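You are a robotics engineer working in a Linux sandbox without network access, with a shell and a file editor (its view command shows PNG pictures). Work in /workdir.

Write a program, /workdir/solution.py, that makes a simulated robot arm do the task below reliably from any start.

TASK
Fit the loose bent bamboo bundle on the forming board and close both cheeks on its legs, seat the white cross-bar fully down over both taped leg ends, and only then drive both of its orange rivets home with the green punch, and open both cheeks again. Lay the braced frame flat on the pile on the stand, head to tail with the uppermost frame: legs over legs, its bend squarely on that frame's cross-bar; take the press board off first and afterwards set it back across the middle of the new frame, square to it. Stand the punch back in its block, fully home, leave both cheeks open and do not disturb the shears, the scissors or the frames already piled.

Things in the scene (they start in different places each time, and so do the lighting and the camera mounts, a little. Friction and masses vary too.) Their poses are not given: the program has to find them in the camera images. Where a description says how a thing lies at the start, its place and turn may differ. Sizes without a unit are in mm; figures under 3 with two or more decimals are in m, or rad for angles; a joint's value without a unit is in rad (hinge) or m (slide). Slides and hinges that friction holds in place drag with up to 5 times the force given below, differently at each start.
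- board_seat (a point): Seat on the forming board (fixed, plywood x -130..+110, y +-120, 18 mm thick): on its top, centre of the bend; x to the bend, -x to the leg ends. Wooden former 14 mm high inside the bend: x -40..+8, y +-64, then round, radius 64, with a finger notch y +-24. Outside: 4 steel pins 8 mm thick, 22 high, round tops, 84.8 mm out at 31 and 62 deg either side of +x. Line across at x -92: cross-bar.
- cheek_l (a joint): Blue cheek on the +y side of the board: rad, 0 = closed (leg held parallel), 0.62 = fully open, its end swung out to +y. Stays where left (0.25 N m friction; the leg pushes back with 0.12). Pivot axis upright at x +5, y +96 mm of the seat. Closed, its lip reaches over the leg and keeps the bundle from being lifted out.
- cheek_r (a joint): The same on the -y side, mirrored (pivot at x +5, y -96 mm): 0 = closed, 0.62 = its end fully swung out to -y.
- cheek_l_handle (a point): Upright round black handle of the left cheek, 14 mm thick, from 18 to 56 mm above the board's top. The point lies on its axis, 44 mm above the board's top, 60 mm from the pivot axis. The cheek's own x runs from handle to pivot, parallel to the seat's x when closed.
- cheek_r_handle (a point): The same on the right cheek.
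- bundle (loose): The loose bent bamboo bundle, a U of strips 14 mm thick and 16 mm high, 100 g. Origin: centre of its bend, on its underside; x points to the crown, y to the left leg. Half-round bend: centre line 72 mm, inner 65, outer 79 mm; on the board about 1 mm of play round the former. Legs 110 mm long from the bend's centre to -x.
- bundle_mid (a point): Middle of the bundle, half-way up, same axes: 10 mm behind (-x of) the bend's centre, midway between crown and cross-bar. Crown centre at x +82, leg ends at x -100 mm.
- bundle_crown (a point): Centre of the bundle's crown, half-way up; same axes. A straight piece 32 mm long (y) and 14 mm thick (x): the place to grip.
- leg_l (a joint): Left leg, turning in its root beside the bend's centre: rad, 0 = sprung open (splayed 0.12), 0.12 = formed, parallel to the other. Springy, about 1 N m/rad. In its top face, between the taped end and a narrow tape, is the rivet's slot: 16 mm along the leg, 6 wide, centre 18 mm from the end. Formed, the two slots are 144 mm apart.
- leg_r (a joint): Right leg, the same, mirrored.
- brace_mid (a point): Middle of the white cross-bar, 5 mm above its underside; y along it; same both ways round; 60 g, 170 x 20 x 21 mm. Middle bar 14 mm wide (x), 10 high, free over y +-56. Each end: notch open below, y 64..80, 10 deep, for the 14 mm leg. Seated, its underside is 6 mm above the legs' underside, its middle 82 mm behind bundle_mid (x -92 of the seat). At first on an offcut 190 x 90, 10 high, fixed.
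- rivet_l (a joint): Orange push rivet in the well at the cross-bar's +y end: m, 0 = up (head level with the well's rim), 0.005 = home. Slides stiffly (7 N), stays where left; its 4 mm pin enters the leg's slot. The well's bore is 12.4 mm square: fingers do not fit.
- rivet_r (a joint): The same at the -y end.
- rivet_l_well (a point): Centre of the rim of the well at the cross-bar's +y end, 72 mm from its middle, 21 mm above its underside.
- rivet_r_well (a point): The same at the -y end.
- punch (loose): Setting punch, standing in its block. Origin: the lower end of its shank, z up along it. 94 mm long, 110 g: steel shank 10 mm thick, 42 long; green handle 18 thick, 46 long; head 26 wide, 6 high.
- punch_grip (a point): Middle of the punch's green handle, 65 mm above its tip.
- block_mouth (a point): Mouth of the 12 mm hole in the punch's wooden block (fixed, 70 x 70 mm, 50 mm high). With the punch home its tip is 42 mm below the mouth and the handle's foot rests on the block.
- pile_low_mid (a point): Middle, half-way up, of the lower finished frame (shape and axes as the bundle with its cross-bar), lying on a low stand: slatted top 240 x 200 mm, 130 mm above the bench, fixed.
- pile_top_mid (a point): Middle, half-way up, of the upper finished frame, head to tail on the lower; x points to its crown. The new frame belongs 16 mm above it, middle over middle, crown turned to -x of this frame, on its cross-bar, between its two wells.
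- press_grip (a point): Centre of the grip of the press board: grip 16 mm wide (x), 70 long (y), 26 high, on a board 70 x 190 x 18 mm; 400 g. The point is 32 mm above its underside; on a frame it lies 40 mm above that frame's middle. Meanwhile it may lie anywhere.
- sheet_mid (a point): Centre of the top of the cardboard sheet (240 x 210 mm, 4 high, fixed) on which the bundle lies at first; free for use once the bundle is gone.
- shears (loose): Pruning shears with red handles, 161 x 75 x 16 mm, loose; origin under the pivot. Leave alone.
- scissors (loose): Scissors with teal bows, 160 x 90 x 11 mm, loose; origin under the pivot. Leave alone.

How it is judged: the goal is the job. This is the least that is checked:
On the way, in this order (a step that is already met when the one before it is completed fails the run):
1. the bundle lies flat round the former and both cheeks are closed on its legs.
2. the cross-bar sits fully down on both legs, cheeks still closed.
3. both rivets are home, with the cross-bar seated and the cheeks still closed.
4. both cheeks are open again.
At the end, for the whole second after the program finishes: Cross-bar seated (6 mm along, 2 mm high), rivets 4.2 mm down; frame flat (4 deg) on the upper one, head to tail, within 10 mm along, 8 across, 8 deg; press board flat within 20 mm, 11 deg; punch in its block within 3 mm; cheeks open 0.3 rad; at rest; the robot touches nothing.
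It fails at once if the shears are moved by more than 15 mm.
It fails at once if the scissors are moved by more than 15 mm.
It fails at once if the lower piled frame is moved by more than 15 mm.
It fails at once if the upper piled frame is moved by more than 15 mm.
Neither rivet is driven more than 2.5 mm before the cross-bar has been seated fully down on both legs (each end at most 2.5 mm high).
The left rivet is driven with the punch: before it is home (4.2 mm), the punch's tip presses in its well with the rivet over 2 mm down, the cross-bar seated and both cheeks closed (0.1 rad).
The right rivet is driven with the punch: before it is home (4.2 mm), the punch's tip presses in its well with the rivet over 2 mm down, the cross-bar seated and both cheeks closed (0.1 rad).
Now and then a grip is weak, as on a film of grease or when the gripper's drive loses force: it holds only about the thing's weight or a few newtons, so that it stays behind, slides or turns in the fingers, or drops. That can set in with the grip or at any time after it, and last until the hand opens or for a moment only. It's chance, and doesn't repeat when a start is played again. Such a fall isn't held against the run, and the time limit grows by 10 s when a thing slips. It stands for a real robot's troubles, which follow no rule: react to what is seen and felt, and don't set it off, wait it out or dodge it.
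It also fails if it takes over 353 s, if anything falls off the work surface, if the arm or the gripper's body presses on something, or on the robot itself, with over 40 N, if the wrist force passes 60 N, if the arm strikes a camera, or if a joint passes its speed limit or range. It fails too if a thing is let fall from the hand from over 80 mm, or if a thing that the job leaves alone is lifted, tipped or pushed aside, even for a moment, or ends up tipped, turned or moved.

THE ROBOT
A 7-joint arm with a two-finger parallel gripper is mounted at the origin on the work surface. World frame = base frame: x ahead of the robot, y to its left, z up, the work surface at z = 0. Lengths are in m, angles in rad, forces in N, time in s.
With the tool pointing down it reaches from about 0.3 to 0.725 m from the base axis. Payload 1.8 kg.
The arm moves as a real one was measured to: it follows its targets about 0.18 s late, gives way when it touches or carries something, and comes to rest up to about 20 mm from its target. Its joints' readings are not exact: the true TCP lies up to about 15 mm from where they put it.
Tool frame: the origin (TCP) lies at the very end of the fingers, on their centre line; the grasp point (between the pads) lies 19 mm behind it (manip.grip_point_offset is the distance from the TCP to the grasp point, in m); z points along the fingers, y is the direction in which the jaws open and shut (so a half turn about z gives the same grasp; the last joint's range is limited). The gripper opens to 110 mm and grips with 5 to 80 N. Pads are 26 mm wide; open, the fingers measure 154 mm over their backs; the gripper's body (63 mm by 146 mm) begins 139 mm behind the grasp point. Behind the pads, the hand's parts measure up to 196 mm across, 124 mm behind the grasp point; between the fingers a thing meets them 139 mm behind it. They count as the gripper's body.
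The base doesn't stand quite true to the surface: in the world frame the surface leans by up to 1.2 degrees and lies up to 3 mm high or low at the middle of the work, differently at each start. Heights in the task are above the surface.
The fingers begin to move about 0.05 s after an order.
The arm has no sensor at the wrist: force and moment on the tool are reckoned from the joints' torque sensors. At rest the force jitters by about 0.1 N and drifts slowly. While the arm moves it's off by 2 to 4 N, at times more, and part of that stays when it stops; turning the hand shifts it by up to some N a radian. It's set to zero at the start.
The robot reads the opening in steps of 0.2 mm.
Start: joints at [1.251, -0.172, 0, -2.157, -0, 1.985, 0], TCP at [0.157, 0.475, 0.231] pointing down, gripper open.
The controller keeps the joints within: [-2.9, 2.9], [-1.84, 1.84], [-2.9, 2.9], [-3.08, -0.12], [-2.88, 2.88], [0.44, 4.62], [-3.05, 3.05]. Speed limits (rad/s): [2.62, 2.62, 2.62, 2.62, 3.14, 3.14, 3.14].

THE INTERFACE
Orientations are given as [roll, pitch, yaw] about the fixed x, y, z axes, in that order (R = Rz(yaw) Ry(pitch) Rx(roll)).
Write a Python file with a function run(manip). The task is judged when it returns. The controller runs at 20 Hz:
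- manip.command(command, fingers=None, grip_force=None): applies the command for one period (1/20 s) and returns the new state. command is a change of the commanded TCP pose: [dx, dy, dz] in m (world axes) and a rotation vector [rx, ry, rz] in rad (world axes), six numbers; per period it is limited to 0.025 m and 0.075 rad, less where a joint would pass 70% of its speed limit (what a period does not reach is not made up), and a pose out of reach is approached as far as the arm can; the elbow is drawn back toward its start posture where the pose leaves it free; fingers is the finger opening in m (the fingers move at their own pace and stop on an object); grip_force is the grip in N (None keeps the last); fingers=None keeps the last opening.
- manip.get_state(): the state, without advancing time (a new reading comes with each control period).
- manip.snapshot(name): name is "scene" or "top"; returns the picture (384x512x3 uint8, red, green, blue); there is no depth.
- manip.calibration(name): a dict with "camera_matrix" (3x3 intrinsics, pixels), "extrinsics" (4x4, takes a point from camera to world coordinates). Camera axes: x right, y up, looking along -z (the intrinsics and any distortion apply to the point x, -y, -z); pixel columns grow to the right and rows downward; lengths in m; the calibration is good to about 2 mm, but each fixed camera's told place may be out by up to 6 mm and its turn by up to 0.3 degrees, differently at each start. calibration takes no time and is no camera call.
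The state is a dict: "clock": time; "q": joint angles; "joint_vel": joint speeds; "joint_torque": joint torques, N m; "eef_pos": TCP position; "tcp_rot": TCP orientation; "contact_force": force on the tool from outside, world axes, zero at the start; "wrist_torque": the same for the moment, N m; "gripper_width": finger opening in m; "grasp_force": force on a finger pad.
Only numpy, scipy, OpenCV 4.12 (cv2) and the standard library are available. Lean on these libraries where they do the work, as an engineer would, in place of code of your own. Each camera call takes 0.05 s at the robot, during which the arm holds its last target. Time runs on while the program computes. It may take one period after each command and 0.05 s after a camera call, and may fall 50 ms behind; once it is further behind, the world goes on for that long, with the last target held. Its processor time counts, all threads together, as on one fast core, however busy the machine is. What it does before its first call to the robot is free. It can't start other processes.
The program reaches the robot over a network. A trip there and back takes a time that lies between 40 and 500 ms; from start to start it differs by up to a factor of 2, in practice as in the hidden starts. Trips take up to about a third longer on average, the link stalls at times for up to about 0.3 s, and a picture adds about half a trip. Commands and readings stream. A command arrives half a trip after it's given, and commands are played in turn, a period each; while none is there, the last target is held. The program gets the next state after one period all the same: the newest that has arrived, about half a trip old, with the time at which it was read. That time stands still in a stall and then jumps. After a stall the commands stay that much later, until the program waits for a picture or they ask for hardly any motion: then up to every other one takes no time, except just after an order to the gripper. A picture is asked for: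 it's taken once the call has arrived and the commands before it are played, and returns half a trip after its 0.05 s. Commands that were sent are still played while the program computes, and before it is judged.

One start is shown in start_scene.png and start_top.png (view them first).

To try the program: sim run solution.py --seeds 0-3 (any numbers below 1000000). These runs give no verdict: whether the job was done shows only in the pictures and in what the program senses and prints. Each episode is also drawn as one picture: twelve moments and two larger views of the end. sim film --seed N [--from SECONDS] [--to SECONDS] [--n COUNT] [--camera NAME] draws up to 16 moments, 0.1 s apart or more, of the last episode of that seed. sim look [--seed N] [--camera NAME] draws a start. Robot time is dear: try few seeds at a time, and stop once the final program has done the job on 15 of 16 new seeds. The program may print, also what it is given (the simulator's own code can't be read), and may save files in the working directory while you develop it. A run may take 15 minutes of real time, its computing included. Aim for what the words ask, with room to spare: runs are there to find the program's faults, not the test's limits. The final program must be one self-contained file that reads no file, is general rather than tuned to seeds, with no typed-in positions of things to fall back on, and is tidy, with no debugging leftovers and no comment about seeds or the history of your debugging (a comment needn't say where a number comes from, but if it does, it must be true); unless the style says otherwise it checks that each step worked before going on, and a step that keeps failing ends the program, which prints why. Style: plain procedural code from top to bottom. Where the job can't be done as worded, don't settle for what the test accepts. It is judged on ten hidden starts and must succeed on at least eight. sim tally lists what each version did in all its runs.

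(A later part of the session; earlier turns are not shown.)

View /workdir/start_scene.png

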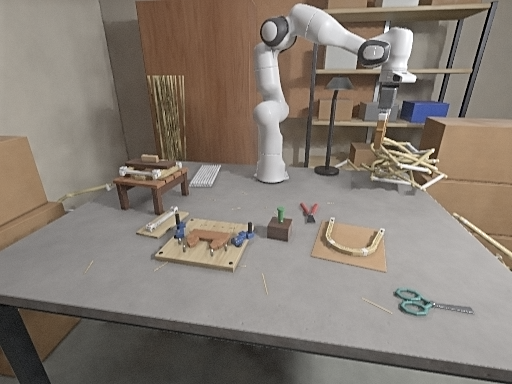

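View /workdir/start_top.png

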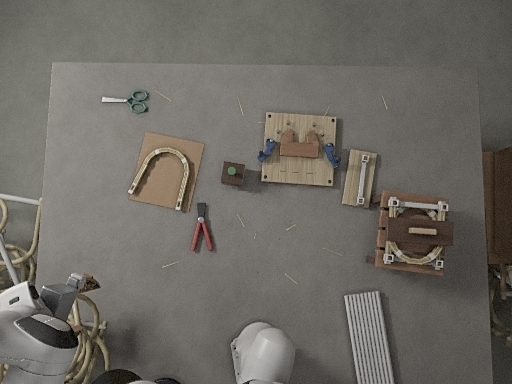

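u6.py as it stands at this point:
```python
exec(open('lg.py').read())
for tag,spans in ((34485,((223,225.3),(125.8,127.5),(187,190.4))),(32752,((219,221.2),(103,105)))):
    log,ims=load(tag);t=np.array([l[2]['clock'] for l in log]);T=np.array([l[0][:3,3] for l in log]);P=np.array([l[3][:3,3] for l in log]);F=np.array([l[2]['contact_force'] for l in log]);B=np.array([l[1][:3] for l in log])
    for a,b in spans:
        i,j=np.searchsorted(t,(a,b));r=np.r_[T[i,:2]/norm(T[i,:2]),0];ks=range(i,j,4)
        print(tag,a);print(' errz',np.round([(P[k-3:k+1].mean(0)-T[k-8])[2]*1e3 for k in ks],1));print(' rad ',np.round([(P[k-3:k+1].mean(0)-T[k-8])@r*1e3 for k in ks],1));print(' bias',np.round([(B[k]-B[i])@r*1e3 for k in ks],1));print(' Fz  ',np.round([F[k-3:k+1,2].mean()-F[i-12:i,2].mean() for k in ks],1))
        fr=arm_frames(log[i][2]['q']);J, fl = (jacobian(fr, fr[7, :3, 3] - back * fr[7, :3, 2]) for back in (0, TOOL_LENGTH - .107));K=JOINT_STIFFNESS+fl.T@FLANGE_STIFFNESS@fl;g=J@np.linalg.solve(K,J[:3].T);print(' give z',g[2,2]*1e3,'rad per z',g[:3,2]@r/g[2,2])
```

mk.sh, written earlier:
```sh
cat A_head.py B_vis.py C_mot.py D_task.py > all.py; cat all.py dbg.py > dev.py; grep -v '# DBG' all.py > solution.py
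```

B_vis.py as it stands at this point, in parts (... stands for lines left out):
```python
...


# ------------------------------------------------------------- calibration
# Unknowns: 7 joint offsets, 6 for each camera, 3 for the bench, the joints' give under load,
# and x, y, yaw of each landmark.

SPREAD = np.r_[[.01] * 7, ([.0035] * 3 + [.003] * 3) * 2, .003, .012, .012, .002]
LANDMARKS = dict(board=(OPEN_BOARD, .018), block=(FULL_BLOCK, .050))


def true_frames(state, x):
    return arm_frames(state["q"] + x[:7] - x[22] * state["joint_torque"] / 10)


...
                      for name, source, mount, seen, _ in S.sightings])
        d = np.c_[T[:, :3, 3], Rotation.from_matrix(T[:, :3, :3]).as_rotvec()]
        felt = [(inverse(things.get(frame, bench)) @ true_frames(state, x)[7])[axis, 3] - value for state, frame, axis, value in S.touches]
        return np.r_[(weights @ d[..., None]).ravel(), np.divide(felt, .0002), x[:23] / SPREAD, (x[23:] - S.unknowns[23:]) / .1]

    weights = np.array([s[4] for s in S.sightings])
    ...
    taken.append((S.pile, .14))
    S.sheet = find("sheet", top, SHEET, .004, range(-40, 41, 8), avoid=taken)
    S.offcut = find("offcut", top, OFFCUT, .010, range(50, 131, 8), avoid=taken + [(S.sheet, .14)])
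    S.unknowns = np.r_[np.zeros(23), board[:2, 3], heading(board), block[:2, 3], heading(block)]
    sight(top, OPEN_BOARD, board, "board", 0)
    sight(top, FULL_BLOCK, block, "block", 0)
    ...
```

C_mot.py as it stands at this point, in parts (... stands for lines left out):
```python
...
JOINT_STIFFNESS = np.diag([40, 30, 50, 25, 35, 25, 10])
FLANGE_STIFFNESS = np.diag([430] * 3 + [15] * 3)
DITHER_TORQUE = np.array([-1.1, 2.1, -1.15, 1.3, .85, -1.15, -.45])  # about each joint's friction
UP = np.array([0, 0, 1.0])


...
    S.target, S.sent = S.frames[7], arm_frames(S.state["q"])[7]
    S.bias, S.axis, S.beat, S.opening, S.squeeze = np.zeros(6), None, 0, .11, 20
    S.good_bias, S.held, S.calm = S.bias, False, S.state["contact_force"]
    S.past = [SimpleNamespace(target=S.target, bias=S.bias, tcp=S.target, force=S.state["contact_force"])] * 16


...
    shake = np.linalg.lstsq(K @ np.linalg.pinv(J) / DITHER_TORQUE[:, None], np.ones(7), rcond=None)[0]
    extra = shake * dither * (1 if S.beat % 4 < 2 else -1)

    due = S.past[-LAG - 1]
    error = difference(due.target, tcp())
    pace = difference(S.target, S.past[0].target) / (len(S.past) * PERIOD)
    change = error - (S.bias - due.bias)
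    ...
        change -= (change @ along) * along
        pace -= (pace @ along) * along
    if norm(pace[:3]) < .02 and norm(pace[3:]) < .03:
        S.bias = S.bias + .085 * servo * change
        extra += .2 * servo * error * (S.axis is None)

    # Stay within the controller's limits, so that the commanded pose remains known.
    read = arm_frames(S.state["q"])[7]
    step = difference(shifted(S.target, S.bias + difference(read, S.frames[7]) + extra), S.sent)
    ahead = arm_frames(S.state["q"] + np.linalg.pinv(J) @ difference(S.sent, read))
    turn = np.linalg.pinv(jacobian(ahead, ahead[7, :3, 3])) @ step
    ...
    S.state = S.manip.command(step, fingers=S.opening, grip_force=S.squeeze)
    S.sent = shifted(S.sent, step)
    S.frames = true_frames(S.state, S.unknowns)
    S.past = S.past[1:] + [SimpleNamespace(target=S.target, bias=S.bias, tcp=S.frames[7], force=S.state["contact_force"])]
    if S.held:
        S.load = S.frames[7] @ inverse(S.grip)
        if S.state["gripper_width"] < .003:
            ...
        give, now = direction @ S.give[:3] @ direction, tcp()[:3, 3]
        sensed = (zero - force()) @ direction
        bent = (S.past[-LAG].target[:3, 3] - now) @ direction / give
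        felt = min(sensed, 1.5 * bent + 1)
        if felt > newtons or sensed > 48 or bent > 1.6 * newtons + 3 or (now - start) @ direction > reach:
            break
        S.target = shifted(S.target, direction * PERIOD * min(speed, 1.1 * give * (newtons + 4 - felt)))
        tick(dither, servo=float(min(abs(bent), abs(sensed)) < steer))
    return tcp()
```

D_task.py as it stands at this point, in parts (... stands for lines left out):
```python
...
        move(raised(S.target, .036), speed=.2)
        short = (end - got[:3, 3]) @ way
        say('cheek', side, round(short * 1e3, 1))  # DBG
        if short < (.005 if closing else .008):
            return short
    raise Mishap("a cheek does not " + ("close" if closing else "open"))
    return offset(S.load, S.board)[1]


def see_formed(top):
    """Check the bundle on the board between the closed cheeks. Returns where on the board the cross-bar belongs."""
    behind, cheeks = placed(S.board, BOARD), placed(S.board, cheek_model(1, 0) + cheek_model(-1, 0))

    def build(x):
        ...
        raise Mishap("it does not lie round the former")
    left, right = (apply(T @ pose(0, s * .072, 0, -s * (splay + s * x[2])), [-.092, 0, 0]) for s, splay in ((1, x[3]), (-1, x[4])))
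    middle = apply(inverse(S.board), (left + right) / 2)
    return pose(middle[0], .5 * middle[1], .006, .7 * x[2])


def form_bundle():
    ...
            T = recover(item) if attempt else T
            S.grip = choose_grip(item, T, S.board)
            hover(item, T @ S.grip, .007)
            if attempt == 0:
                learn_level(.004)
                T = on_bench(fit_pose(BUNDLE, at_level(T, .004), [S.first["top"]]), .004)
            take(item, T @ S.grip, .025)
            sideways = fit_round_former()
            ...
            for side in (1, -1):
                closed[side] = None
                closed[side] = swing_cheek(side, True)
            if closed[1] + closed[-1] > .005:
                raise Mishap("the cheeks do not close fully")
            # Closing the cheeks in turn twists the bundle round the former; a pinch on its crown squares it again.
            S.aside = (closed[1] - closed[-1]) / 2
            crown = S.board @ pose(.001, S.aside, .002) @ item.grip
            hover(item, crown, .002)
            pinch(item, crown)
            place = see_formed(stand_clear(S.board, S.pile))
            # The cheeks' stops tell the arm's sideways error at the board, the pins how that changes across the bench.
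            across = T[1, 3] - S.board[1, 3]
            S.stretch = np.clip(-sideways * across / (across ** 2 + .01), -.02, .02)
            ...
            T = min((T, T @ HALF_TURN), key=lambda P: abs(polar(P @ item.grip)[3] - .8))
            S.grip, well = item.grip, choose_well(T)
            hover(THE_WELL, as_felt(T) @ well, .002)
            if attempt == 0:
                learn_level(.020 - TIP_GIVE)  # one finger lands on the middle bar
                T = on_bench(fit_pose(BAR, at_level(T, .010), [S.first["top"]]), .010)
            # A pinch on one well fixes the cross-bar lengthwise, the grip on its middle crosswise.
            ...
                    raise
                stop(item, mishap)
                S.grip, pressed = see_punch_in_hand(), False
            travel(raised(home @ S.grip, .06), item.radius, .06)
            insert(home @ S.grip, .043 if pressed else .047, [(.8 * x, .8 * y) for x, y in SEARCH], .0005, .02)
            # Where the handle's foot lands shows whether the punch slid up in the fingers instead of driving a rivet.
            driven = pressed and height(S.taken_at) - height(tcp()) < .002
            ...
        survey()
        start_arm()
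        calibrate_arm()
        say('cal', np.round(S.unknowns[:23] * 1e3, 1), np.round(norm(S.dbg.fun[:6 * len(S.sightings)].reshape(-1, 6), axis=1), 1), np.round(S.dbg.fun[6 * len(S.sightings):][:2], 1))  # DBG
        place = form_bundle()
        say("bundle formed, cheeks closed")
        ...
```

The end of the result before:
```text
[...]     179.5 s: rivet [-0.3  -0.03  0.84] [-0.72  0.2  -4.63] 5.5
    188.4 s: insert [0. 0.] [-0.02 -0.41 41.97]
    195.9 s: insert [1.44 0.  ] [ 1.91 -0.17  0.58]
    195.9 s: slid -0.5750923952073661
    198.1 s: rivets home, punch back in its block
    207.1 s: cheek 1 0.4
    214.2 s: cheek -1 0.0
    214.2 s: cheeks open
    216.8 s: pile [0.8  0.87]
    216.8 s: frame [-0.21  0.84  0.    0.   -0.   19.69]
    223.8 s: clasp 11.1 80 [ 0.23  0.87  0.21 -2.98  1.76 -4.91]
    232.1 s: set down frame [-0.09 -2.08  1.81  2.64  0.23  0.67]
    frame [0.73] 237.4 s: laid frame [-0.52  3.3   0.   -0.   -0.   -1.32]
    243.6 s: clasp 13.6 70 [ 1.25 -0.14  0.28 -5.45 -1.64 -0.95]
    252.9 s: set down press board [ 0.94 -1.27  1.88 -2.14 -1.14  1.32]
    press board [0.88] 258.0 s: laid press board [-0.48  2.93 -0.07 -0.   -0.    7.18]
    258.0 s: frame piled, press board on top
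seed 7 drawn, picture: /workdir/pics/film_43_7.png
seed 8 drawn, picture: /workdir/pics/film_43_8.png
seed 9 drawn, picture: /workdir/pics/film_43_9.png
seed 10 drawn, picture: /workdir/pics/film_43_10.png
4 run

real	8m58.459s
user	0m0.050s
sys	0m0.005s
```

```bash
cd /workdir && export OMP_NUM_THREADS=1 OPENBLAS_NUM_THREADS=1; cat > u6.py <<'E'
exec(open('lg.py').read())
for tag,spans in ((36950,((146.2,148.3),(22.3,24.1))),(31354,((195.5,197.9),)),(35634,((138.3,140.5),))):
    log,ims=load(tag);t=np.array([l[2]['clock'] for l in log]);T=np.array([l[0][:3,3] for l in log]);P=np.array([l[3][:3,3] for l in log]);F=np.array([l[2]['contact_force'] for l in log])
    for a,b in spans:
        i,j=np.searchsorted(t,(a,b));ks=range(i,j,2)
        print(tag,a);print(' t  ',np.round([t[k]-a for k in ks],2));print(' tgt',np.round([T[k,2]*1e3 for k in ks],1));print(' z  ',np.round([P[k-3:k+1,2].mean()*1e3 for k in ks],1));print(' Fz ',np.round([F[k-3:k+1,2].mean() for k in ks],1))
for tag in (35634,38306,36950,31354,38399,34485):
    log,ims=load(tag);q=np.array([l[2]['q'] for l in log]);print(tag,q.min(0),q.max(0))
log,ims=load(35634)
t=np.array([l[2]['clock'] for l in log]);q=np.array([l[2]['q'] for l in log]);e=np.array([difference(log[k][3],log[max(0,k-8)][0])[:3] for k in range(len(log))])*1e3
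m=t>200;plot('pl.png',[('q',t[m],q[m][:,[0,2,4]]),('q',t[m],q[m][:,[1,3,5]]),('q7',t[m],q[m][:,6:]),('err',t[m],e[m].clip(-60,60)),('bias',t[m],np.array([l[1][:3] for l in log])[m]*1e3),('r',t[m],np.array([[norm(l[0][:2,3]),l[0][2,3]] for l in log])[m])],W=1900,H=200)
E
python3 u6.py
```

View /workdir/pl.png

```text
36950 146.2
 t   [0.01 0.12 0.21 0.3  0.43 0.52 0.62 0.72 0.83 0.91 1.03 1.12 1.22 1.33 1.43 1.52 1.62 1.72 1.83 1.83 1.83]
 tgt [60.4 60.4 60.4 60.4 60.4 60.4 60.4 60.4 60.4 60.4 60.4 59.7 58.3 56.9 55.5 54.1 53.  52.  52.9 55.7 58.5]
 z   [99.2 90.9 82.2 73.6 66.8 62.2 60.4 60.2 60.2 60.3 60.3 60.4 60.5 60.5 60.5 60.4 60.3 59.8 58.8 57.8 57.3]
 Fz  [-0.   0.3 -0.1 -1.2 -1.4 -1.3 -1.1 -1.4 -1.9 -1.5 -0.7  1.   1.6  0.9  1.2  1.9  2.5  2.9  1.8  0.1 -0.5]
36950 22.3
 t   [0.03 0.13 0.23 0.32 0.43 0.53 0.63 0.72 0.82 0.93 1.03 1.13 1.22 1.32 1.43 1.53 1.62 1.73]
 tgt [29.3 29.3 29.3 29.3 28.6 27.3 26.1 24.7 23.4 22.3 21.1 19.8 18.4 17.  15.6 14.4 13.5 16.4]
 z   [34.9 32.9 31.7 31.1 30.5 29.6 28.7 28.2 28.  27.8 27.5 26.8 25.9 25.  23.9 23.  22.7 22.7]
 Fz  [ 0.2 -0.8 -1.5 -1.  -0.2  0.2  0.9  1.4  1.5  1.1  0.1 -0.7 -0.7 -0.8  0.2  1.5  3.2  4.1]
31354 195.5
 t   [0.01 0.11 0.11 0.32 0.42 0.48 0.62 0.7  0.81 0.89 0.98 1.1  1.21 1.3  1.41 1.52 1.59 1.7  1.81 1.92 2.01 2.09 2.22 2.29]
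 tgt [88.9 71.6 62.4 61.5 61.5 61.5 61.5 61.5 61.5 61.5 61.5 61.5 61.5 61.5 59.5 57.6 55.7 54.1 52.5 51.2 50.  49.  52.6 56.1]
 z   [247.5 236.4 222.4 206.9 175.7 139.5 114.   88.5  68.   57.9  54.6  55.3  56.6  57.6  58.3  58.7  59.4  60.4  61.5  62.4  62.6  62.5  61.9  60.3]
 Fz  [ 1.2  1.8  2.5  1.9  1.  -0.  -0.4 -0.6 -0.8 -1.6 -2.1 -2.  -2.1 -1.5 -0.9 -0.6 -0.9 -1.4 -0.4  0.4  1.   2.   1.6  0.4]
35634 138.3
 t   [0.06 0.16 0.26 0.36 0.44 0.56 0.66 0.76 0.86 0.97 1.06 1.16 1.26 1.36 1.45 1.55 1.66 1.76 1.86 1.96 2.06 2.16]
 tgt [35.4 34.6 33.8 33.  32.2 31.4 30.6 29.8 29.  28.2 27.4 26.6 25.1 23.6 22.2 21.  19.8 18.7 17.8 20.4 23.1 25.7]
 z   [37.8 37.9 37.9 37.8 37.6 37.2 36.8 36.2 35.4 34.6 33.7 32.9 32.2 31.5 30.7 30.  29.2 28.3 27.4 26.9 26.9 26.8]
 Fz  [-2.1 -2.8 -3.4 -3.5 -3.4 -3.  -2.6 -2.9 -2.7 -2.5 -2.3 -2.9 -2.7 -1.6 -1.2 -0.3 -0.7  0.7  2.9  2.9  3.   3.5]
35634 [-1.62 -0.42 -1.58 -2.68 -0.38  0.58 -3.05] [ 1.25  1.7   1.29 -0.11  2.86  4.6   1.89]
38306 [-0.7  -0.42 -0.43 -2.68 -0.46  1.68 -2.15] [ 1.25  0.67  0.46 -1.11  0.61  2.52  1.25]
36950 [-0.74 -0.46 -0.3  -2.69 -0.46  1.74 -2.28] [ 1.25  0.68  0.39 -1.19  0.61  2.58  0.35]
31354 [-0.72 -0.41 -0.27 -2.68 -0.38  1.64 -2.29] [ 1.25  0.82  0.37 -0.95  0.61  2.42  0.  ]
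38399 [-0.81 -0.43 -0.42 -2.69 -0.46  1.7  -2.36] [ 1.25  0.67  0.44 -1.1   0.61  2.53  0.81]
34485 [-0.67 -0.42 -0.43 -2.69 -0.46  1.47 -2.3 ] [ 1.25  0.98  0.43 -0.55  0.61  2.54  1.24]
```

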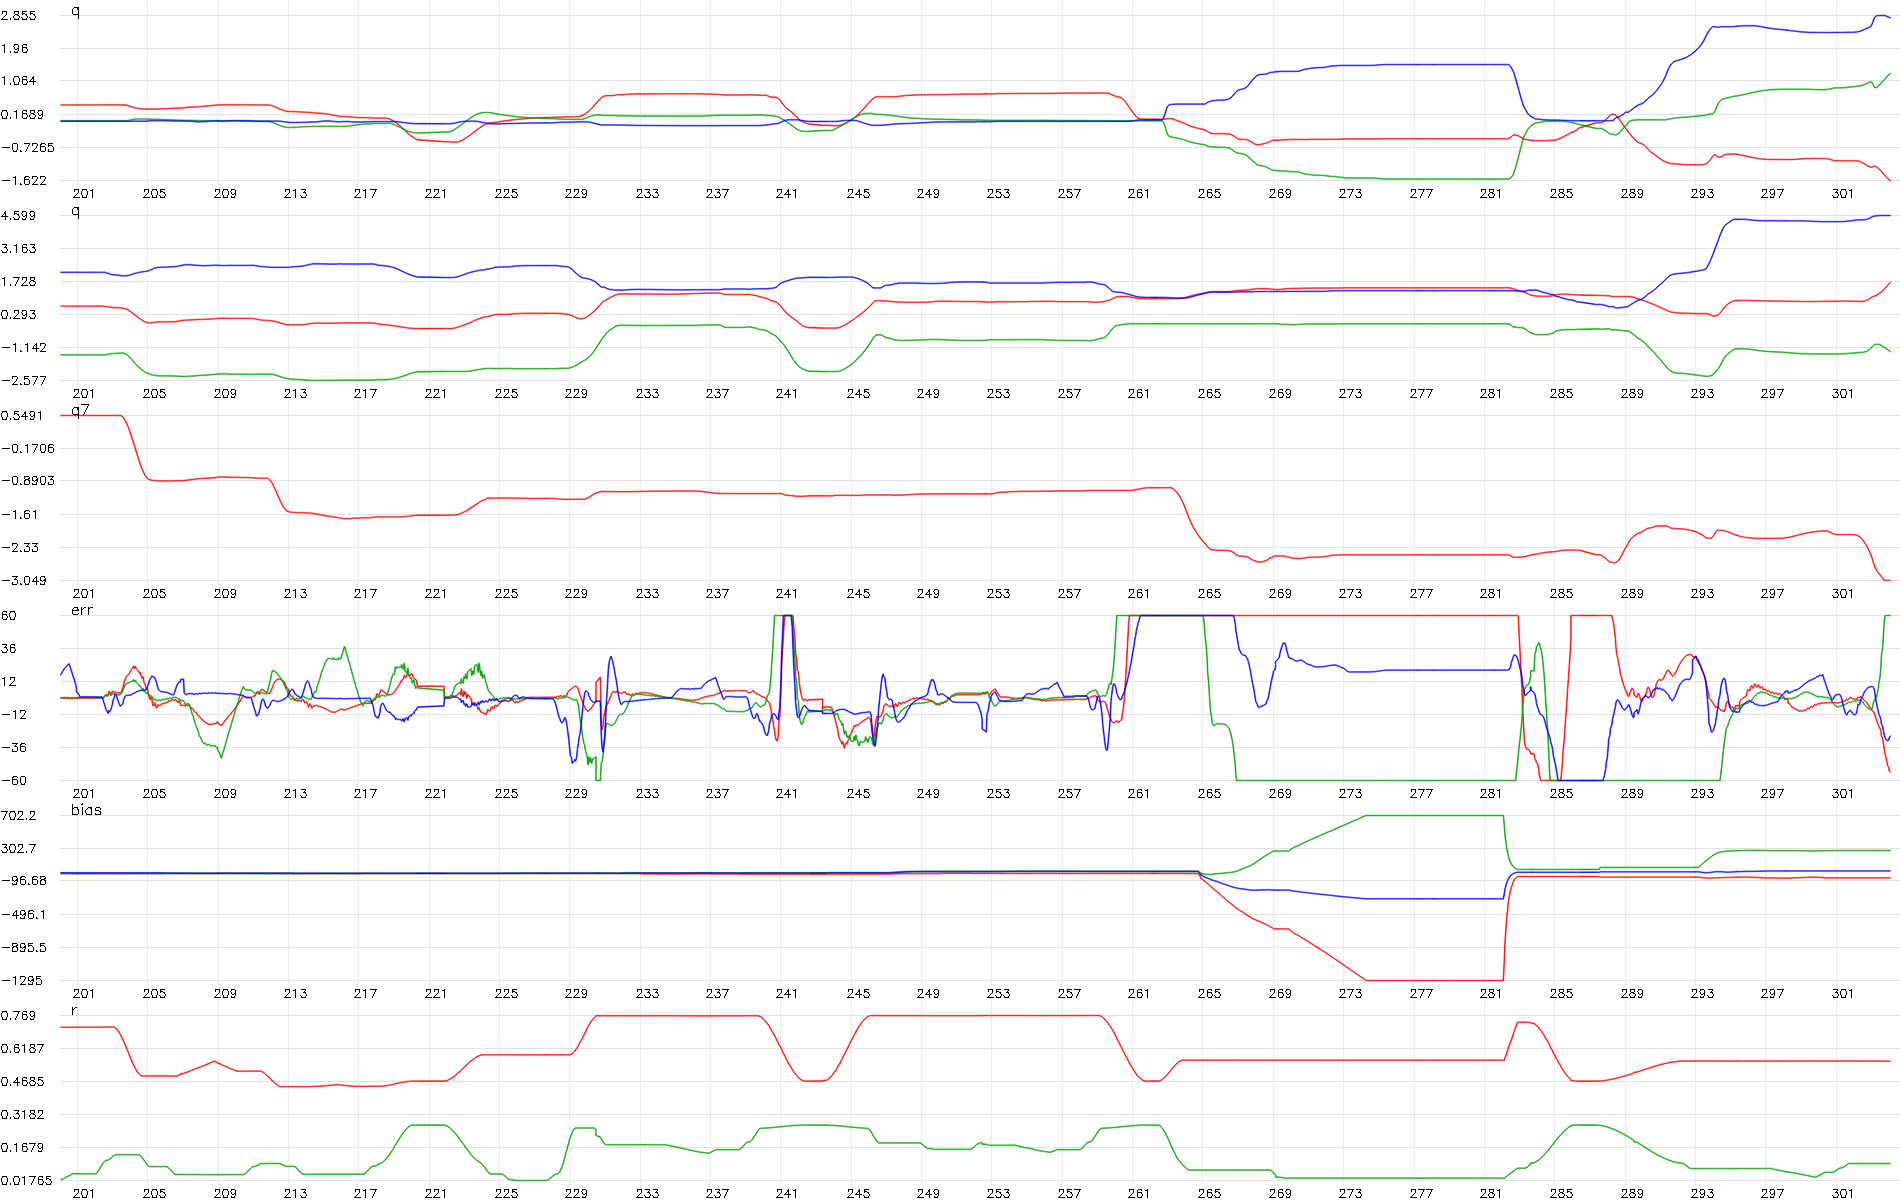

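```bash
cd /workdir && python3 - <<'E'
def sub(s,a,b):
    assert a in s,a
    return s.replace(a,b)
s=open('B_vis.py').read()
s=sub(s,'''# Unknowns: 7 joint offsets, 6 for each camera, 3 for the bench, the joints' give under load,
# and x, y, yaw of each landmark.''','''# Unknowns: 7 joint offsets, 6 for each camera, 3 for the bench, and x, y, yaw of each landmark.''')
s=sub(s,".003, .012, .012, .002]",".003, .012, .012]\nJOINT_GIVE = 7e-5  # rad per N m")
s=sub(s,'''x[22] * state["joint_torque"] / 10''','''JOINT_GIVE * state["joint_torque"]''')
s=s.replace("x[23:]","x[22:]").replace("x[:23]","x[:22]").replace("unknowns[23:]","unknowns[22:]").replace("np.zeros(23)","np.zeros(22)")
open('B_vis.py','w').write(s)

s=open('C_mot.py').read()
s=sub(s,'''force=S.state["contact_force"])] * 16''','''force=S.calm, clock=S.state["clock"])] * 16''')
s=sub(s,'''tcp=S.frames[7], force=S.state["contact_force"])]''','''tcp=S.frames[7],
                                           force=S.state["contact_force"], clock=S.state["clock"])]''')
s=sub(s,'''def tick(''','''def within_reach(T, lead):
    """T, leaned toward the base as far as needed to keep the elbow bent when the command leads it by that much."""
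    commanded = shifted(T, lead)
    wrist = commanded[:3, 3] - TOOL_LENGTH * commanded[:3, 2]
    outward = np.r_[wrist[:2], 0] / norm(wrist[:2])
    excess = norm(wrist - LINKS[6][0] * outward - LINKS[0][1] * UP) - ELBOW_SPAN
    return shifted(T, np.r_[0, 0, 0, np.cross(outward, UP) * excess / .31]) if excess > 0 else T


def tick(''')
s=sub(s,"UP = np.array","ELBOW_SPAN = .706  # the most allowed from shoulder to wrist; the straight arm measures .719\nUP = np.array")
s=sub(s,'''    due = S.past[-LAG - 1]
''','''    read = arm_frames(S.state["q"])[7]
    misread = difference(read, S.frames[7])
    S.target, due = within_reach(S.target, S.bias + misread), S.past[-LAG - 1]
''')
s=sub(s,'''    read = arm_frames(S.state["q"])[7]
    step = difference(shifted(S.target, S.bias + difference(read, S.frames[7]) + extra), S.sent)''','''    step = difference(shifted(S.target, S.bias + misread + extra), S.sent)''')
s=sub(s,"S.bias = S.bias + .085 * servo * change","S.bias = np.clip(S.bias + .085 * servo * change, -MOST_BIAS, MOST_BIAS)")
s=sub(s,"ELBOW_SPAN = .706","MOST_BIAS = np.repeat([.05, .15], 3)\nELBOW_SPAN = .706")
s=sub(s,'''            break
    if _ > 70''','''            break
    if norm(error[:3]) > .02:
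        raise Mishap("the arm does not reach its target")
    if _ > 70''')
s=sub(s,'''        felt = min(sensed, 1.5 * bent + 1)
        if felt > newtons or sensed > 48 or bent > 1.6 * newtons + 3 or (now - start) @ direction > reach:
            break
''','''        # Friction in the joints can pass for a light contact in either reading; a real one also stops the tool.
        felt, before = min(sensed, bent - 1.5), np.mean([p.tcp[:3, 3] for p in S.past[-8:-4]], axis=0)
        stopped = (now - before) @ direction < .0005 and S.past[-1].clock - S.past[-4].clock > 2 * PERIOD
        if (stopped and (felt > newtons or bent > 1.4 * newtons + 5)) or sensed > 44 or (now - start) @ direction > reach:
            break
''')
open('C_mot.py','w').write(s)

s=open('D_task.py').read()
s=s.replace("S.unknowns[:23]","S.unknowns[:22]")
s=sub(s,"short < (.005 if closing else .008)","short < (.006 if closing else .008)")
s=sub(s,"closed[1] + closed[-1] > .005","closed[1] + closed[-1] > .007")
a=s.index("            # Closing the cheeks in turn");b=s.index("            # The cheeks' stops")
s=s[:a]+'''            S.aside = (closed[1] - closed[-1]) / 2
            formed, place = see_formed()
            if abs(heading(formed)) > .05:
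                square_up(formed)
                formed, place = see_formed()
'''+s[b:]
s=sub(s,'''def see_formed(top):
    """Check the bundle on the board between the closed cheeks. Returns where on the board the cross-bar belongs."""
''','''def see_formed():
    """Check the bundle between the closed cheeks. Returns its pose and the cross-bar's place, both from the board."""
    top = stand_clear(S.board, S.pile)
''')
s=sub(s,"    return pose(middle[0], .5 * middle[1], .006, .7 * x[2])\n",'''    return inverse(S.board) @ T, pose(middle[0], .5 * middle[1], .006, .7 * x[2])


def square_up(formed):
    """Closing the cheeks in turn can twist the bundle round the former; turn it back by its crown."""
    item = THE_BUNDLE
    start, end = (raised(as_felt(S.board @ T) @ item.grip, .002) for T in (formed, formed @ pose(yaw=-heading(formed))))
    hover(item, start, 0)
    settle(.0015)
    clasp(item)
    move(end, speed=.02)
    settle(.0008)
    let_go(item, .025)
''')
s=sub(s,'''            if attempt == 0:
                home = on_bench(home, touch(.050)[0] - .042)
''','''            home = guess = on_bench(home, touch(.050)[0] - .042)
''')
s=sub(s,'''            travel(raised(home @ S.grip, .06), item.radius, .06)
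            insert(home @ S.grip, .043''','''            # Where the punch pulled the hand aside it stood at the wall of its hole, whose middle lies further that way.
            hole = shifted(home, np.clip((home - guess)[:3, 3], -.0007, .0007) * [1, 1, 0])
            travel(raised(hole @ S.grip, .06), item.radius, .06)
            insert(hole @ S.grip, .043''')
open('D_task.py','w').write(s)
E
sh mk.sh; export OMP_NUM_THREADS=1; python3 -c "
exec(open('all.py').read())
for r,z in((.77,.255),(.79,.163),(.7,.2)):
    T=from_polar([r,.7,z,1.2,0,0]);A=within_reach(T,np.zeros(6));B=within_reach(A,np.zeros(6));print(np.round(difference(A,T),3),np.round(difference(B,A),4),A[:3,2])
"; time sim run dev.py --seeds 7-9,12
```

```text
[ 0.     0.     0.     0.057 -0.068  0.   ] [0. 0. 0. 0. 0. 0.] [ 0.06803439  0.05730458 -0.9960359 ]
[ 0.     0.     0.     0.038 -0.045 -0.   ] [0. 0. 0. 0. 0. 0.] [ 0.04509762  0.0379852  -0.99826015]
[0. 0. 0. 0. 0. 0.] [0. 0. 0. 0. 0. 0.] [ 0.  0. -1.]
seed 7: ran (273.72 s, 6.23 s of it while the program computed)
  peaks (forces smoothed over 0.04 s; joint_speed as a share of its limit): {'wrist_N': 33.29, 'joint_speed': 0.49}
  printed:
    log 31354
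    punch [0.87] forming board [0.91] pile [0.64] sheet [0.88] offcut [0.74]  24.5 s: touch 2.1
     27.0 s: clasp 45.8 30 [-0.33 -0.64  1.5   4.01 -0.21  0.61]
     28.3 s: cal [  0.6  10.1  -0.4   6.3  12.6  -9.3  -0.3   3.9  -0.9  -1.2  -4.1  -2.    1.4   5.   -1.2  -0.    2.3  -1.2   0.    1.2  12.  -15.4] [1.  1.3 1.2 2.6 1.2 1.3 1.4 1.8 1.3 2.3] [ 0.5 -0.1]
    bundle [0.78]  34.6 s: touch -0.1
     39.2 s: clasp 11.6 68 [-0.05 -0.01  0.09  0.53  0.18  0.46]
     46.2 s: insert [0 0] [ 0.5   0.39 -0.48]
     50.7 s: pins [ 1.16  1.02 15.22 -0.08 29.46 -0.27]
     54.7 s: insert [0 0] [ 0.33  0.25 -0.56]
     66.8 s: cheek 1 -2.4
     77.2 s: cheek -1 2.0
     80.7 s: formed [  1.38  -0.11 -16.43  -0.39  -9.31] 0.73 [ 0.   -0.    0.18  7.62 12.73  0.  ]
     80.7 s: aside -2.1800423432143945 stretch 0.005135708062248172
     80.7 s: bundle formed, cheeks closed
    press board [0.84]  88.5 s: clasp 13.6 70 [ 0.61  0.19 -0.28 -3.31  0.21  0.04]
     97.9 s: set down press board [ 0.75 -0.66  3.57 -2.26 -1.88  3.7 ]
    100.2 s: press board laid aside
    cross-bar [0.79 0.76 0.42] 106.5 s: touch 2.6
    109.8 s: clasp 16.8 30 [ 0.22  0.32 -0.5   1.86 -0.16  1.02]
       settle 3.8 [-0.1  0.   0.   0.1 -0.   0.2]
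    119.5 s: clasp 12.5 8 [-0.46 -0.88  0.09  1.13 -1.08 -0.79]
    119.5 s: cross-bar: the grip is not firm
    121.3 s: clasp 6.1 70 [-0.66 -1.42  0.21  4.72 -2.08  0.27]
       settle 3.7 [-0.2 -0.3 -0.  -1.  -0.  -0.8]
    131.1 s: insert [0 0] [-0.99 -0.08  0.12]
    136.6 s: touch -1.0
    140.1 s: bar -1.0 seen [-2.84 -0.33 -0.    0.   -0.   10.36] felt [-1.01 -0.08 -0.04 -0.    0.    0.69]
    140.1 s: cross-bar seated
    146.3 s: touch -0.3
    149.5 s: clasp 12.9 80 [-0.5   0.45  0.08  0.61  0.5  -2.08]
    155.6 s: clasp 12.9 80 [-0.25  0.44  0.71  1.52  0.46 -3.09]
    165.2 s:    loaded [ 0.36  0.03 -4.56] [-1.42 -0.28 20.34]
    166.5 s: rivet [0.33 0.22 0.91] [ 0.03  0.05 -4.17] 5.1
       settle 4.5 [-0.8 -0.1  0.  -0.5 -0.1 -1.1]
    177.1 s:    loaded [ 0.35  0.18 -4.62] [-2.02 -1.21 22.53]
    178.6 s: rivet [0.18 0.31 0.86] [-0.14  0.16 -4.35] 5.2
    190.0 s: insert [0. 0.] [-0.58  0.11  0.05]
    190.0 s: slid -0.051827975640933444
    192.4 s: rivets home, punch back in its block
    201.2 s: cheek 1 -0.3
    208.1 s: cheek -1 -1.2
    208.1 s: cheeks open
    210.3 s: pile [0.75 0.87]
    210.3 s: frame [ -0.18  -0.41   0.     0.    -0.   -13.04]
    217.7 s: clasp 8.2 80 [ 0.33  0.44  0.08 -4.4  -2.72  5.51]
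    225.8 s: set down frame [-1.45 -2.23 -0.24  2.24  0.07 -1.53]
    frame [0.74] 230.9 s: laid frame [-3.44 -5.91  0.    0.    0.   19.22]
    230.9 s: frame: it is not square on the pile
    238.1 s: clasp 8.6 80 [-0.46  0.49  0.98 -5.9  -0.47  1.14]
    242.8 s: set down frame [ 1.35  0.11 -3.34  0.22  1.24  4.04]
    frame [0.76] 248.0 s: laid frame [-1.43 -1.19  0.    0.    0.    5.99]
    253.8 s: clasp 14.3 21 [-0.31  0.66  1.81 -3.72  8.55 -2.67]
    253.8 s: press board: the grip is not firm
    255.9 s: clasp 12.4 70 [  1.36   1.43   2.44  -4.85  12.98 -12.8 ]
    265.9 s: set down press board [-1.28 -0.96  0.26 -1.75  2.08 -1.6 ]
    press board [0.83] 271.3 s: laid press board [ -1.88  -2.92   0.09   0.     0.   -11.  ]
    271.3 s: frame piled, press board on top
seed 8: ran (331.99 s, 6.19 s of it while the program computed)
  peaks (forces smoothed over 0.04 s; joint_speed as a share of its limit): {'wrist_N': 34.76, 'joint_speed': 0.49}
  printed:
    log 36950
    punch [0.85] forming board [0.88] pile [0.74] sheet [0.86] offcut [0.66]  24.5 s: touch 3.5
     28.0 s: clasp 45.8 30 [-0.13  1.47  0.56 -2.09 -2.38 -0.86]
     29.5 s: cal [-6.3  5.1  7.2  2.4  7.2 -8.5  1.5 -3.5 -2.4  0.6 -1.6  2.3 -0.1  0.9  1.3 -4.2 -0.  -3.3  2.5  2.2 -5.2  6.2] [3.8 1.2 3.2 1.7 1.4 1.5 1.3 1.3 1.9 2.3] [0.7 0.2]
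    bundle [0.84]  35.4 s: touch 1.9
     39.7 s: clasp 11.5 69 [ 0.27 -0.07 -0.09 -0.75  0.64  0.01]
     47.1 s: insert [0 0] [ 0.16 -0.27 -0.07]
     51.8 s: pins [ 1.8  -4.74 14.95 -1.01 24.82 12.52]
     56.7 s: pins [ 1.76 -5.71 16.45  4.81 27.83 -0.72]
     60.1 s: insert [0 0] [-0.53  0.26 -0.  ]
     70.7 s: cheek 1 -2.5
     80.7 s: cheek -1 1.6
     82.9 s: formed [ 1.23  0.33 28.87 -4.97 -1.33] 0.73 [-0.    0.    0.21 -1.1  11.35 -0.  ]
     82.9 s: aside -2.0709700907495305 stretch 0.011396154580743632
     82.9 s: bundle formed, cheeks closed
    press board [0.89]  89.3 s: clasp 13.4 39 [ 0.16 -0.12  0.23 -1.38  0.96 -1.95]
     89.3 s: press board: the grip is not firm
     91.2 s: clasp 12.2 70 [ 1.01  0.36  0.27 -3.03  3.66 -2.92]
    100.4 s: set down press board [-2.11 -2.27  0.57  0.17 -0.77 -0.79]
    102.8 s: press board laid aside
    cross-bar [0.76 0.35 0.4 ] 108.8 s: touch -1.4
    112.3 s: clasp 13.4 30 [ 0.07  0.38 -0.29  1.23  0.49 -2.24]
       settle 4.0 [ 0.   0.3  0.6  1.1 -1.   0.2]
    122.2 s: clasp 6.8 70 [-0.49  0.04  0.36 -1.12 -0.38 -0.51]
    131.7 s: insert [0 0] [-0.22 -0.06 -0.26]
    137.1 s: touch -0.6
    140.6 s: bar -0.6 seen [-0.54  0.23 -0.    0.    0.   -3.19] felt [-0.2  -0.08  0.    0.   -0.    0.34]
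    140.6 s: cross-bar seated
    146.9 s: touch -0.0
    149.7 s: clasp 12.9 80 [-0.72 -0.32  0.43  2.94  2.17  1.17]
    156.0 s: clasp 12.9 80 [ 0.11 -0.08  0.22  1.41  1.02 -5.3 ]
       settle 4.5 [-0.5  1.1 -1.8  1.8  1.9 -0.1]
    165.4 s: punch: it stops above the well
    170.4 s: in hand [-0.33 -2.67 -3.02  2.01 -1.13]
    182.4 s: insert [0. 0.] [-0.11  0.03  0.03]
    182.4 s: slid -2.916746828499718
    187.7 s: punch at [ 0.1   0.77 45.  ]
    194.7 s: touch -0.2
    197.4 s: clasp 12.9 80 [-0.58  0.71  1.08 -0.44  0.26 -6.11]
       settle 3.8 [-0.4  0.2 -0.2  0.4 -0.1  0.7]
    205.7 s: clasp 19.2 7 [ 0.21 -0.27 -0.17  1.41 -0.1  -0.89]
    205.7 s: punch: the grip is not firm
    207.6 s: clasp 12.9 80 [ 0.26 -0.69 -0.02  2.55  0.   -4.79]
    218.1 s:    loaded [ 1.32 -0.24 -4.91] [-2.51  6.47 24.29]
    219.4 s: rivet [ 0.75 -0.06  0.8 ] [ 0.47 -0.11 -4.34] 5.1
    228.5 s:    loaded [ 1.34  0.03 -4.69] [-2.65  5.22 24.33]
    229.8 s: rivet [ 0.78 -0.06  0.95] [ 0.19  0.08 -4.18] 5.1
    239.3 s: insert [0. 0.] [-1.87  0.5  41.84]
    245.3 s: insert [1.44 0.  ] [ 1.67 -0.05 41.95]
    251.2 s: insert [-1.44  0.  ] [-3.38  0.54 41.97]
    258.9 s: insert [ 0.   -1.36] [-0.2  -1.49 -0.01]
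    258.9 s: slid -0.0001622025954106654
    261.3 s: rivets home, punch back in its block
    269.8 s: cheek 1 1.4
    277.8 s: cheek -1 0.2
    277.8 s: cheeks open
    281.2 s: pile [0.78 0.84]
    281.2 s: frame [ 1.05  0.73  0.   -0.   -0.   12.11]
    293.5 s: clasp 8.4 80 [-0.41  0.1   0.44 -0.74 -3.44  2.17]
    301.3 s: set down frame [-0.23  1.58 -0.04 -0.25  1.58 -1.06]
    frame [0.55] 306.3 s: laid frame [ 1.63 -0.74  0.   -0.    0.    4.38]
    315.8 s: clasp 12.0 70 [ 0.   -0.49 -0.31 -0.59 -0.61  1.56]
    324.9 s: set down press board [ 1.49 -1.77 -0.88 -1.31 -1.73  1.73]
    press board [0.88] 329.9 s: laid press board [-0.08  0.28  0.01  0.    0.   -0.17]
    329.9 s: frame piled, press board on top
seed 9: ran (293.97 s, 5.88 s of it while the program computed)
  peaks (forces smoothed over 0.04 s; joint_speed as a share of its limit): {'wrist_N': 33.32, 'joint_speed': 0.49}
  printed:
    log 35634
    punch [0.75] forming board [0.89] pile [0.55] sheet [0.93] offcut [0.82]  22.6 s: touch 3.2
     25.0 s: clasp 45.8 30 [ 0.22  3.33  0.39 -8.59  0.95  1.87]
     26.3 s: cal [-1.2  5.9 -2.1  1.  15.6 -9.4 -1.5  2.6 -1.3 -0.8 -0.7  1.5  3.4 -3.2 -0.1 -2.9 -2.6 -1.3 -1.1  0.7 -2.7  8.8] [7.  2.2 1.7 2.  1.5 1.6 2.6 3.6 2.8 3.8] [0.7 0.6]
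    bundle [0.86]  33.4 s: touch 1.5
     38.4 s: clasp 11.3 71 [-0.3   0.    0.07 -0.37 -0.67  0.28]
     45.6 s: insert [0 0] [ 0.25  0.67 -0.41]
     50.3 s: pins [ 1.8   3.08 15.15 -3.95 27.   -8.96]
     54.4 s: pins [ 1.56  3.6  16.28 -9.14 31.89  1.54]
     57.6 s: insert [0 0] [-0.51 -0.23 -0.47]
     71.4 s: cheek 1 -0.4
     79.9 s: cheek -1 -1.1
     82.7 s: formed [  1.8   -0.09   3.49  -2.44 -15.24] 0.68 [ 0.   0.   0.  -4.5  8.6  0. ]
     82.7 s: aside 0.37489329430762175 stretch 0.007855422995958913
     82.7 s: bundle formed, cheeks closed
    press board [0.74]  89.7 s: clasp 13.6 70 [ 0.15 -0.96  0.13 -1.54 -0.5   2.55]
     98.1 s: set down press board [ 0.68 -0.41 -0.56 -2.91 -3.67  1.89]
    100.3 s: press board laid aside
    cross-bar [0.64 0.51 0.63] 109.1 s: touch 0.3
    112.9 s: clasp 16.8 30 [ 0.08 -0.22 -0.6   0.13  0.41 -0.27]
       settle 3.8 [-0.3 -0.1 -0.1 -0.1  0.1 -0.3]
    122.3 s: clasp 10.6 70 [-0.2   0.22 -0.15  0.44 -0.39  0.52]
    131.2 s: insert [0 0] [0.81 0.84 1.29]
    136.2 s: touch 0.7
    139.4 s: bar 0.7 seen [  1.23 -15.87   0.    -0.    -0.   -15.07] felt [ 0.92  0.82 -0.   -0.    0.   -1.57]
    139.4 s: cross-bar: it is not seated
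    cross-bar [0.64 0.49 0.61 0.5 ] 142.1 s: refound [0.42 0.1  0.02] [ 0.    0.   23.78 31.88  0.13 -0.  ]
    148.9 s: touch 1.1
    156.2 s: clasp 17.2 30 [ 1.07  0.48  1.84 -0.97 -0.21  3.95]
    165.1 s: clasp 10.6 70 [ 0.59 -0.07 -0.42 -2.98  0.71 -1.39]
       settle 3.6 [-0.3 -0.   0.1  0.2 -0.3 -0.2]
    172.5 s: insert [0 0] [0.32 0.27 1.62]
    178.0 s: touch 0.8
    181.3 s: bar 0.8 seen [ 0.2  -0.17  0.   -0.    0.   -6.23] felt [ 0.58  0.32 -0.   -0.   -0.   -1.02]
    181.3 s: cross-bar seated
    187.6 s: touch -1.0
    190.1 s: clasp 18.1 80 [ 1.02  0.58  0.11 -0.69  3.28 -0.98]
    195.7 s: clasp 18.1 80 [-0.01 -0.02  0.92 -0.28 -0.23 -6.1 ]
    205.8 s:    loaded [ 1.89  0.79 -5.34] [-4.51 -3.55 23.28]
    207.2 s: rivet [1.32 0.26 0.31] [-1.56  0.   -4.82] 5.1
    216.6 s:    loaded [ 2.02 -0.07 -5.41] [-2.39 -2.43 27.39]
    218.1 s: rivet [1.59 0.61 0.66] [-2.5  -0.45 -4.6 ] 5.3
    229.2 s: insert [0. 0.] [0.5  0.16 0.11]
    229.2 s: slid -0.11206196707486821
    231.3 s: rivets home, punch back in its block
    239.8 s: cheek 1 1.1
    246.7 s: cheek -1 0.8
    246.7 s: cheeks open
    249.2 s: pile [0.8  0.85]
    249.2 s: frame [ 1.53  0.63  0.    0.   -0.   -3.51]
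    256.4 s: clasp 11.3 80 [ 0.55 -0.31  1.59 -2.85 -4.53 -0.9 ]
    265.4 s: set down frame [ -0.22  -1.27  -0.01 -13.87   7.55  -2.18]
    frame [0.71] 270.9 s: laid frame [ 1.84 -2.14  0.    0.    0.   -2.35]
    277.1 s: clasp 13.6 70 [-0.37  0.16  0.63 -5.39  4.29 -2.46]
    286.4 s: set down press board [-0.61 -1.14  0.46 -2.37  3.32 -1.07]
    press board [0.74] 291.8 s: laid press board [ 1.92  0.97 -0.07  0.   -0.    1.65]
    291.8 s: frame piled, press board on top
seed 12: ran (268.52 s, 4.59 s of it while the program computed)
  peaks (forces smoothed over 0.04 s; joint_speed as a share of its limit): {'wrist_N': 48.01, 'joint_speed': 0.49}
  printed:
    log 33143
    punch [0.79] forming board [0.89] pile [0.59] sheet [0.9] offcut [0.77]  23.0 s: touch 2.7
     25.3 s: clasp 45.8 30 [-0.56  2.    1.24 -0.01 -0.35  0.81]
     26.7 s: cal [ -0.9   9.8   0.8   4.   11.5  -8.5  -4.2   2.8  -2.2   0.5  -0.9   4.4   0.2  -0.1  -2.    0.8  -1.8  -3.7   3.4   1.1 -12.6 -22.3] [8.1 1.6 1.1 1.7 1.8 1.2 3.  1.5 2.5 1.3] [0.7 0.4]
    bundle [0.83]  32.8 s: touch 0.3
     37.6 s: clasp 11.5 68 [ 0.35  0.06  0.29 -0.51 -0.55 -0.63]
     44.7 s: insert [0 0] [-0.    0.16 -0.84]
     49.3 s: pins [ 1.68  1.17 14.98 -1.62 27.18 -2.6 ]
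     54.0 s: insert [0 0] [-0.36  0.04 -0.92]
     65.8 s: cheek 1 -1.7
     75.7 s: cheek -1 1.3
     79.1 s: formed [  2.13   0.19  -7.75   4.41 -10.36] 0.72 [-0.   -0.    0.01  3.25 13.52  0.  ]
     79.1 s: aside -1.497277036831803 stretch 0.005828411847730922
     79.1 s: bundle formed, cheeks closed
    press board [0.74]  86.2 s: clasp 13.6 70 [-0.42 -0.24  0.31 -0.86 -1.43  3.89]
     95.1 s: set down press board [ 0.39 -0.16  1.78 -2.31 -1.89  4.79]
     97.2 s: press board laid aside
    cross-bar [0.64 0.52 0.65] 103.5 s: touch 1.7
    107.2 s: clasp 17.0 30 [ 0.57  0.71 -0.21  0.15  0.71  0.32]
       settle 4.1 [-0.3  0.1 -0.2  0.4  0.3  0.4]
    117.1 s: clasp 10.6 70 [-0.36 -0.39 -0.27  0.45 -0.56  0.02]
       settle 3.7 [-0.2 -0.  -0.1  0.1  0.1 -0.5]
    126.9 s: insert [0 0] [-0.28  0.42  0.4 ]
    132.7 s: touch -0.2
    136.3 s: bar -0.2 seen [-1.02  0.35  0.    0.    0.   -5.3 ] felt [-0.37  0.37  0.01  0.    0.   -1.59]
    136.3 s: cross-bar seated
    142.5 s: touch 0.1
    146.1 s: clasp 18.1 80 [-0.32  0.96 -0.06  0.21 -0.79 -1.32]
    151.9 s: clasp 18.1 80 [-0.15  0.04  0.7   2.41  0.96 -5.98]
       settle 3.6 [-0.2  0.   0.  -0.   0.1 -1. ]
    163.3 s:    loaded [ 1.7   0.15 -1.57] [-0.66  3.38 42.37]
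    165.3 s: rivet [0.37 0.41 0.83] [0.88 0.31 0.43] 0.4
    171.9 s:    loaded [ 2.37  0.12 -5.45] [-3.13  1.76 42.09]
    173.9 s: rivet [ 2.49 -0.05 -0.97] [ 1.03  0.22 -4.32] 3.4
    179.1 s:    loaded [ 2.7   0.32 -5.61] [-1.82  1.55 48.04]
    181.2 s: rivet [ 2.48  0.4  -4.37] [ 1.29  0.6  -4.38] 0.0
       settle 3.9 [-0.1 -0.2 -0.   0.1  0.1 -0.7]
    191.2 s:    loaded [ 1.85  0.38 -4.85] [-2.81  0.78 21.83]
    192.6 s: rivet [1.9  0.34 0.61] [ 1.01  0.25 -4.42] 5.0
    204.0 s: insert [0. 0.] [-0.3  -0.17  0.19]
    204.0 s: slid -0.18376566398322497
    206.4 s: rivets home, punch back in its block
    215.1 s: cheek 1 2.5
    221.8 s: cheek -1 1.1
    221.8 s: cheeks open
    224.0 s: pile [0.8  0.84]
    224.0 s: frame [ 1.32  0.08 -0.   -0.   -0.   -7.65]
    231.3 s: clasp 11.1 80 [ 0.05 -0.9  -0.11 -0.36 -3.74  4.53]
    239.6 s: set down frame [-0.78 -1.78  0.48  2.32 -1.25  1.62]
    frame [0.68] 245.1 s: laid frame [-0.2  -2.12 -0.    0.    0.    7.13]
    251.7 s: clasp 13.6 70 [-0.42  0.48  1.9  -4.81  6.44  1.02]
    261.1 s: set down press board [-1.24 -1.63  0.9  -1.46  1.53 -1.01]
    press board [0.73] 266.5 s: laid press board [-0.84 -1.92 -0.04  0.    0.    1.72]
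    266.5 s: frame piled, press board on top
seed 7 drawn, picture: /workdir/pics/film_47_7.png
seed 8 drawn, picture: /workdir/pics/film_47_8.png
seed 9 drawn, picture: /workdir/pics/film_47_9.png
seed 12 drawn, picture: /workdir/pics/film_47_12.png
4 run

real	10m56.293s
user	0m0.041s
sys	0m0.005s
```

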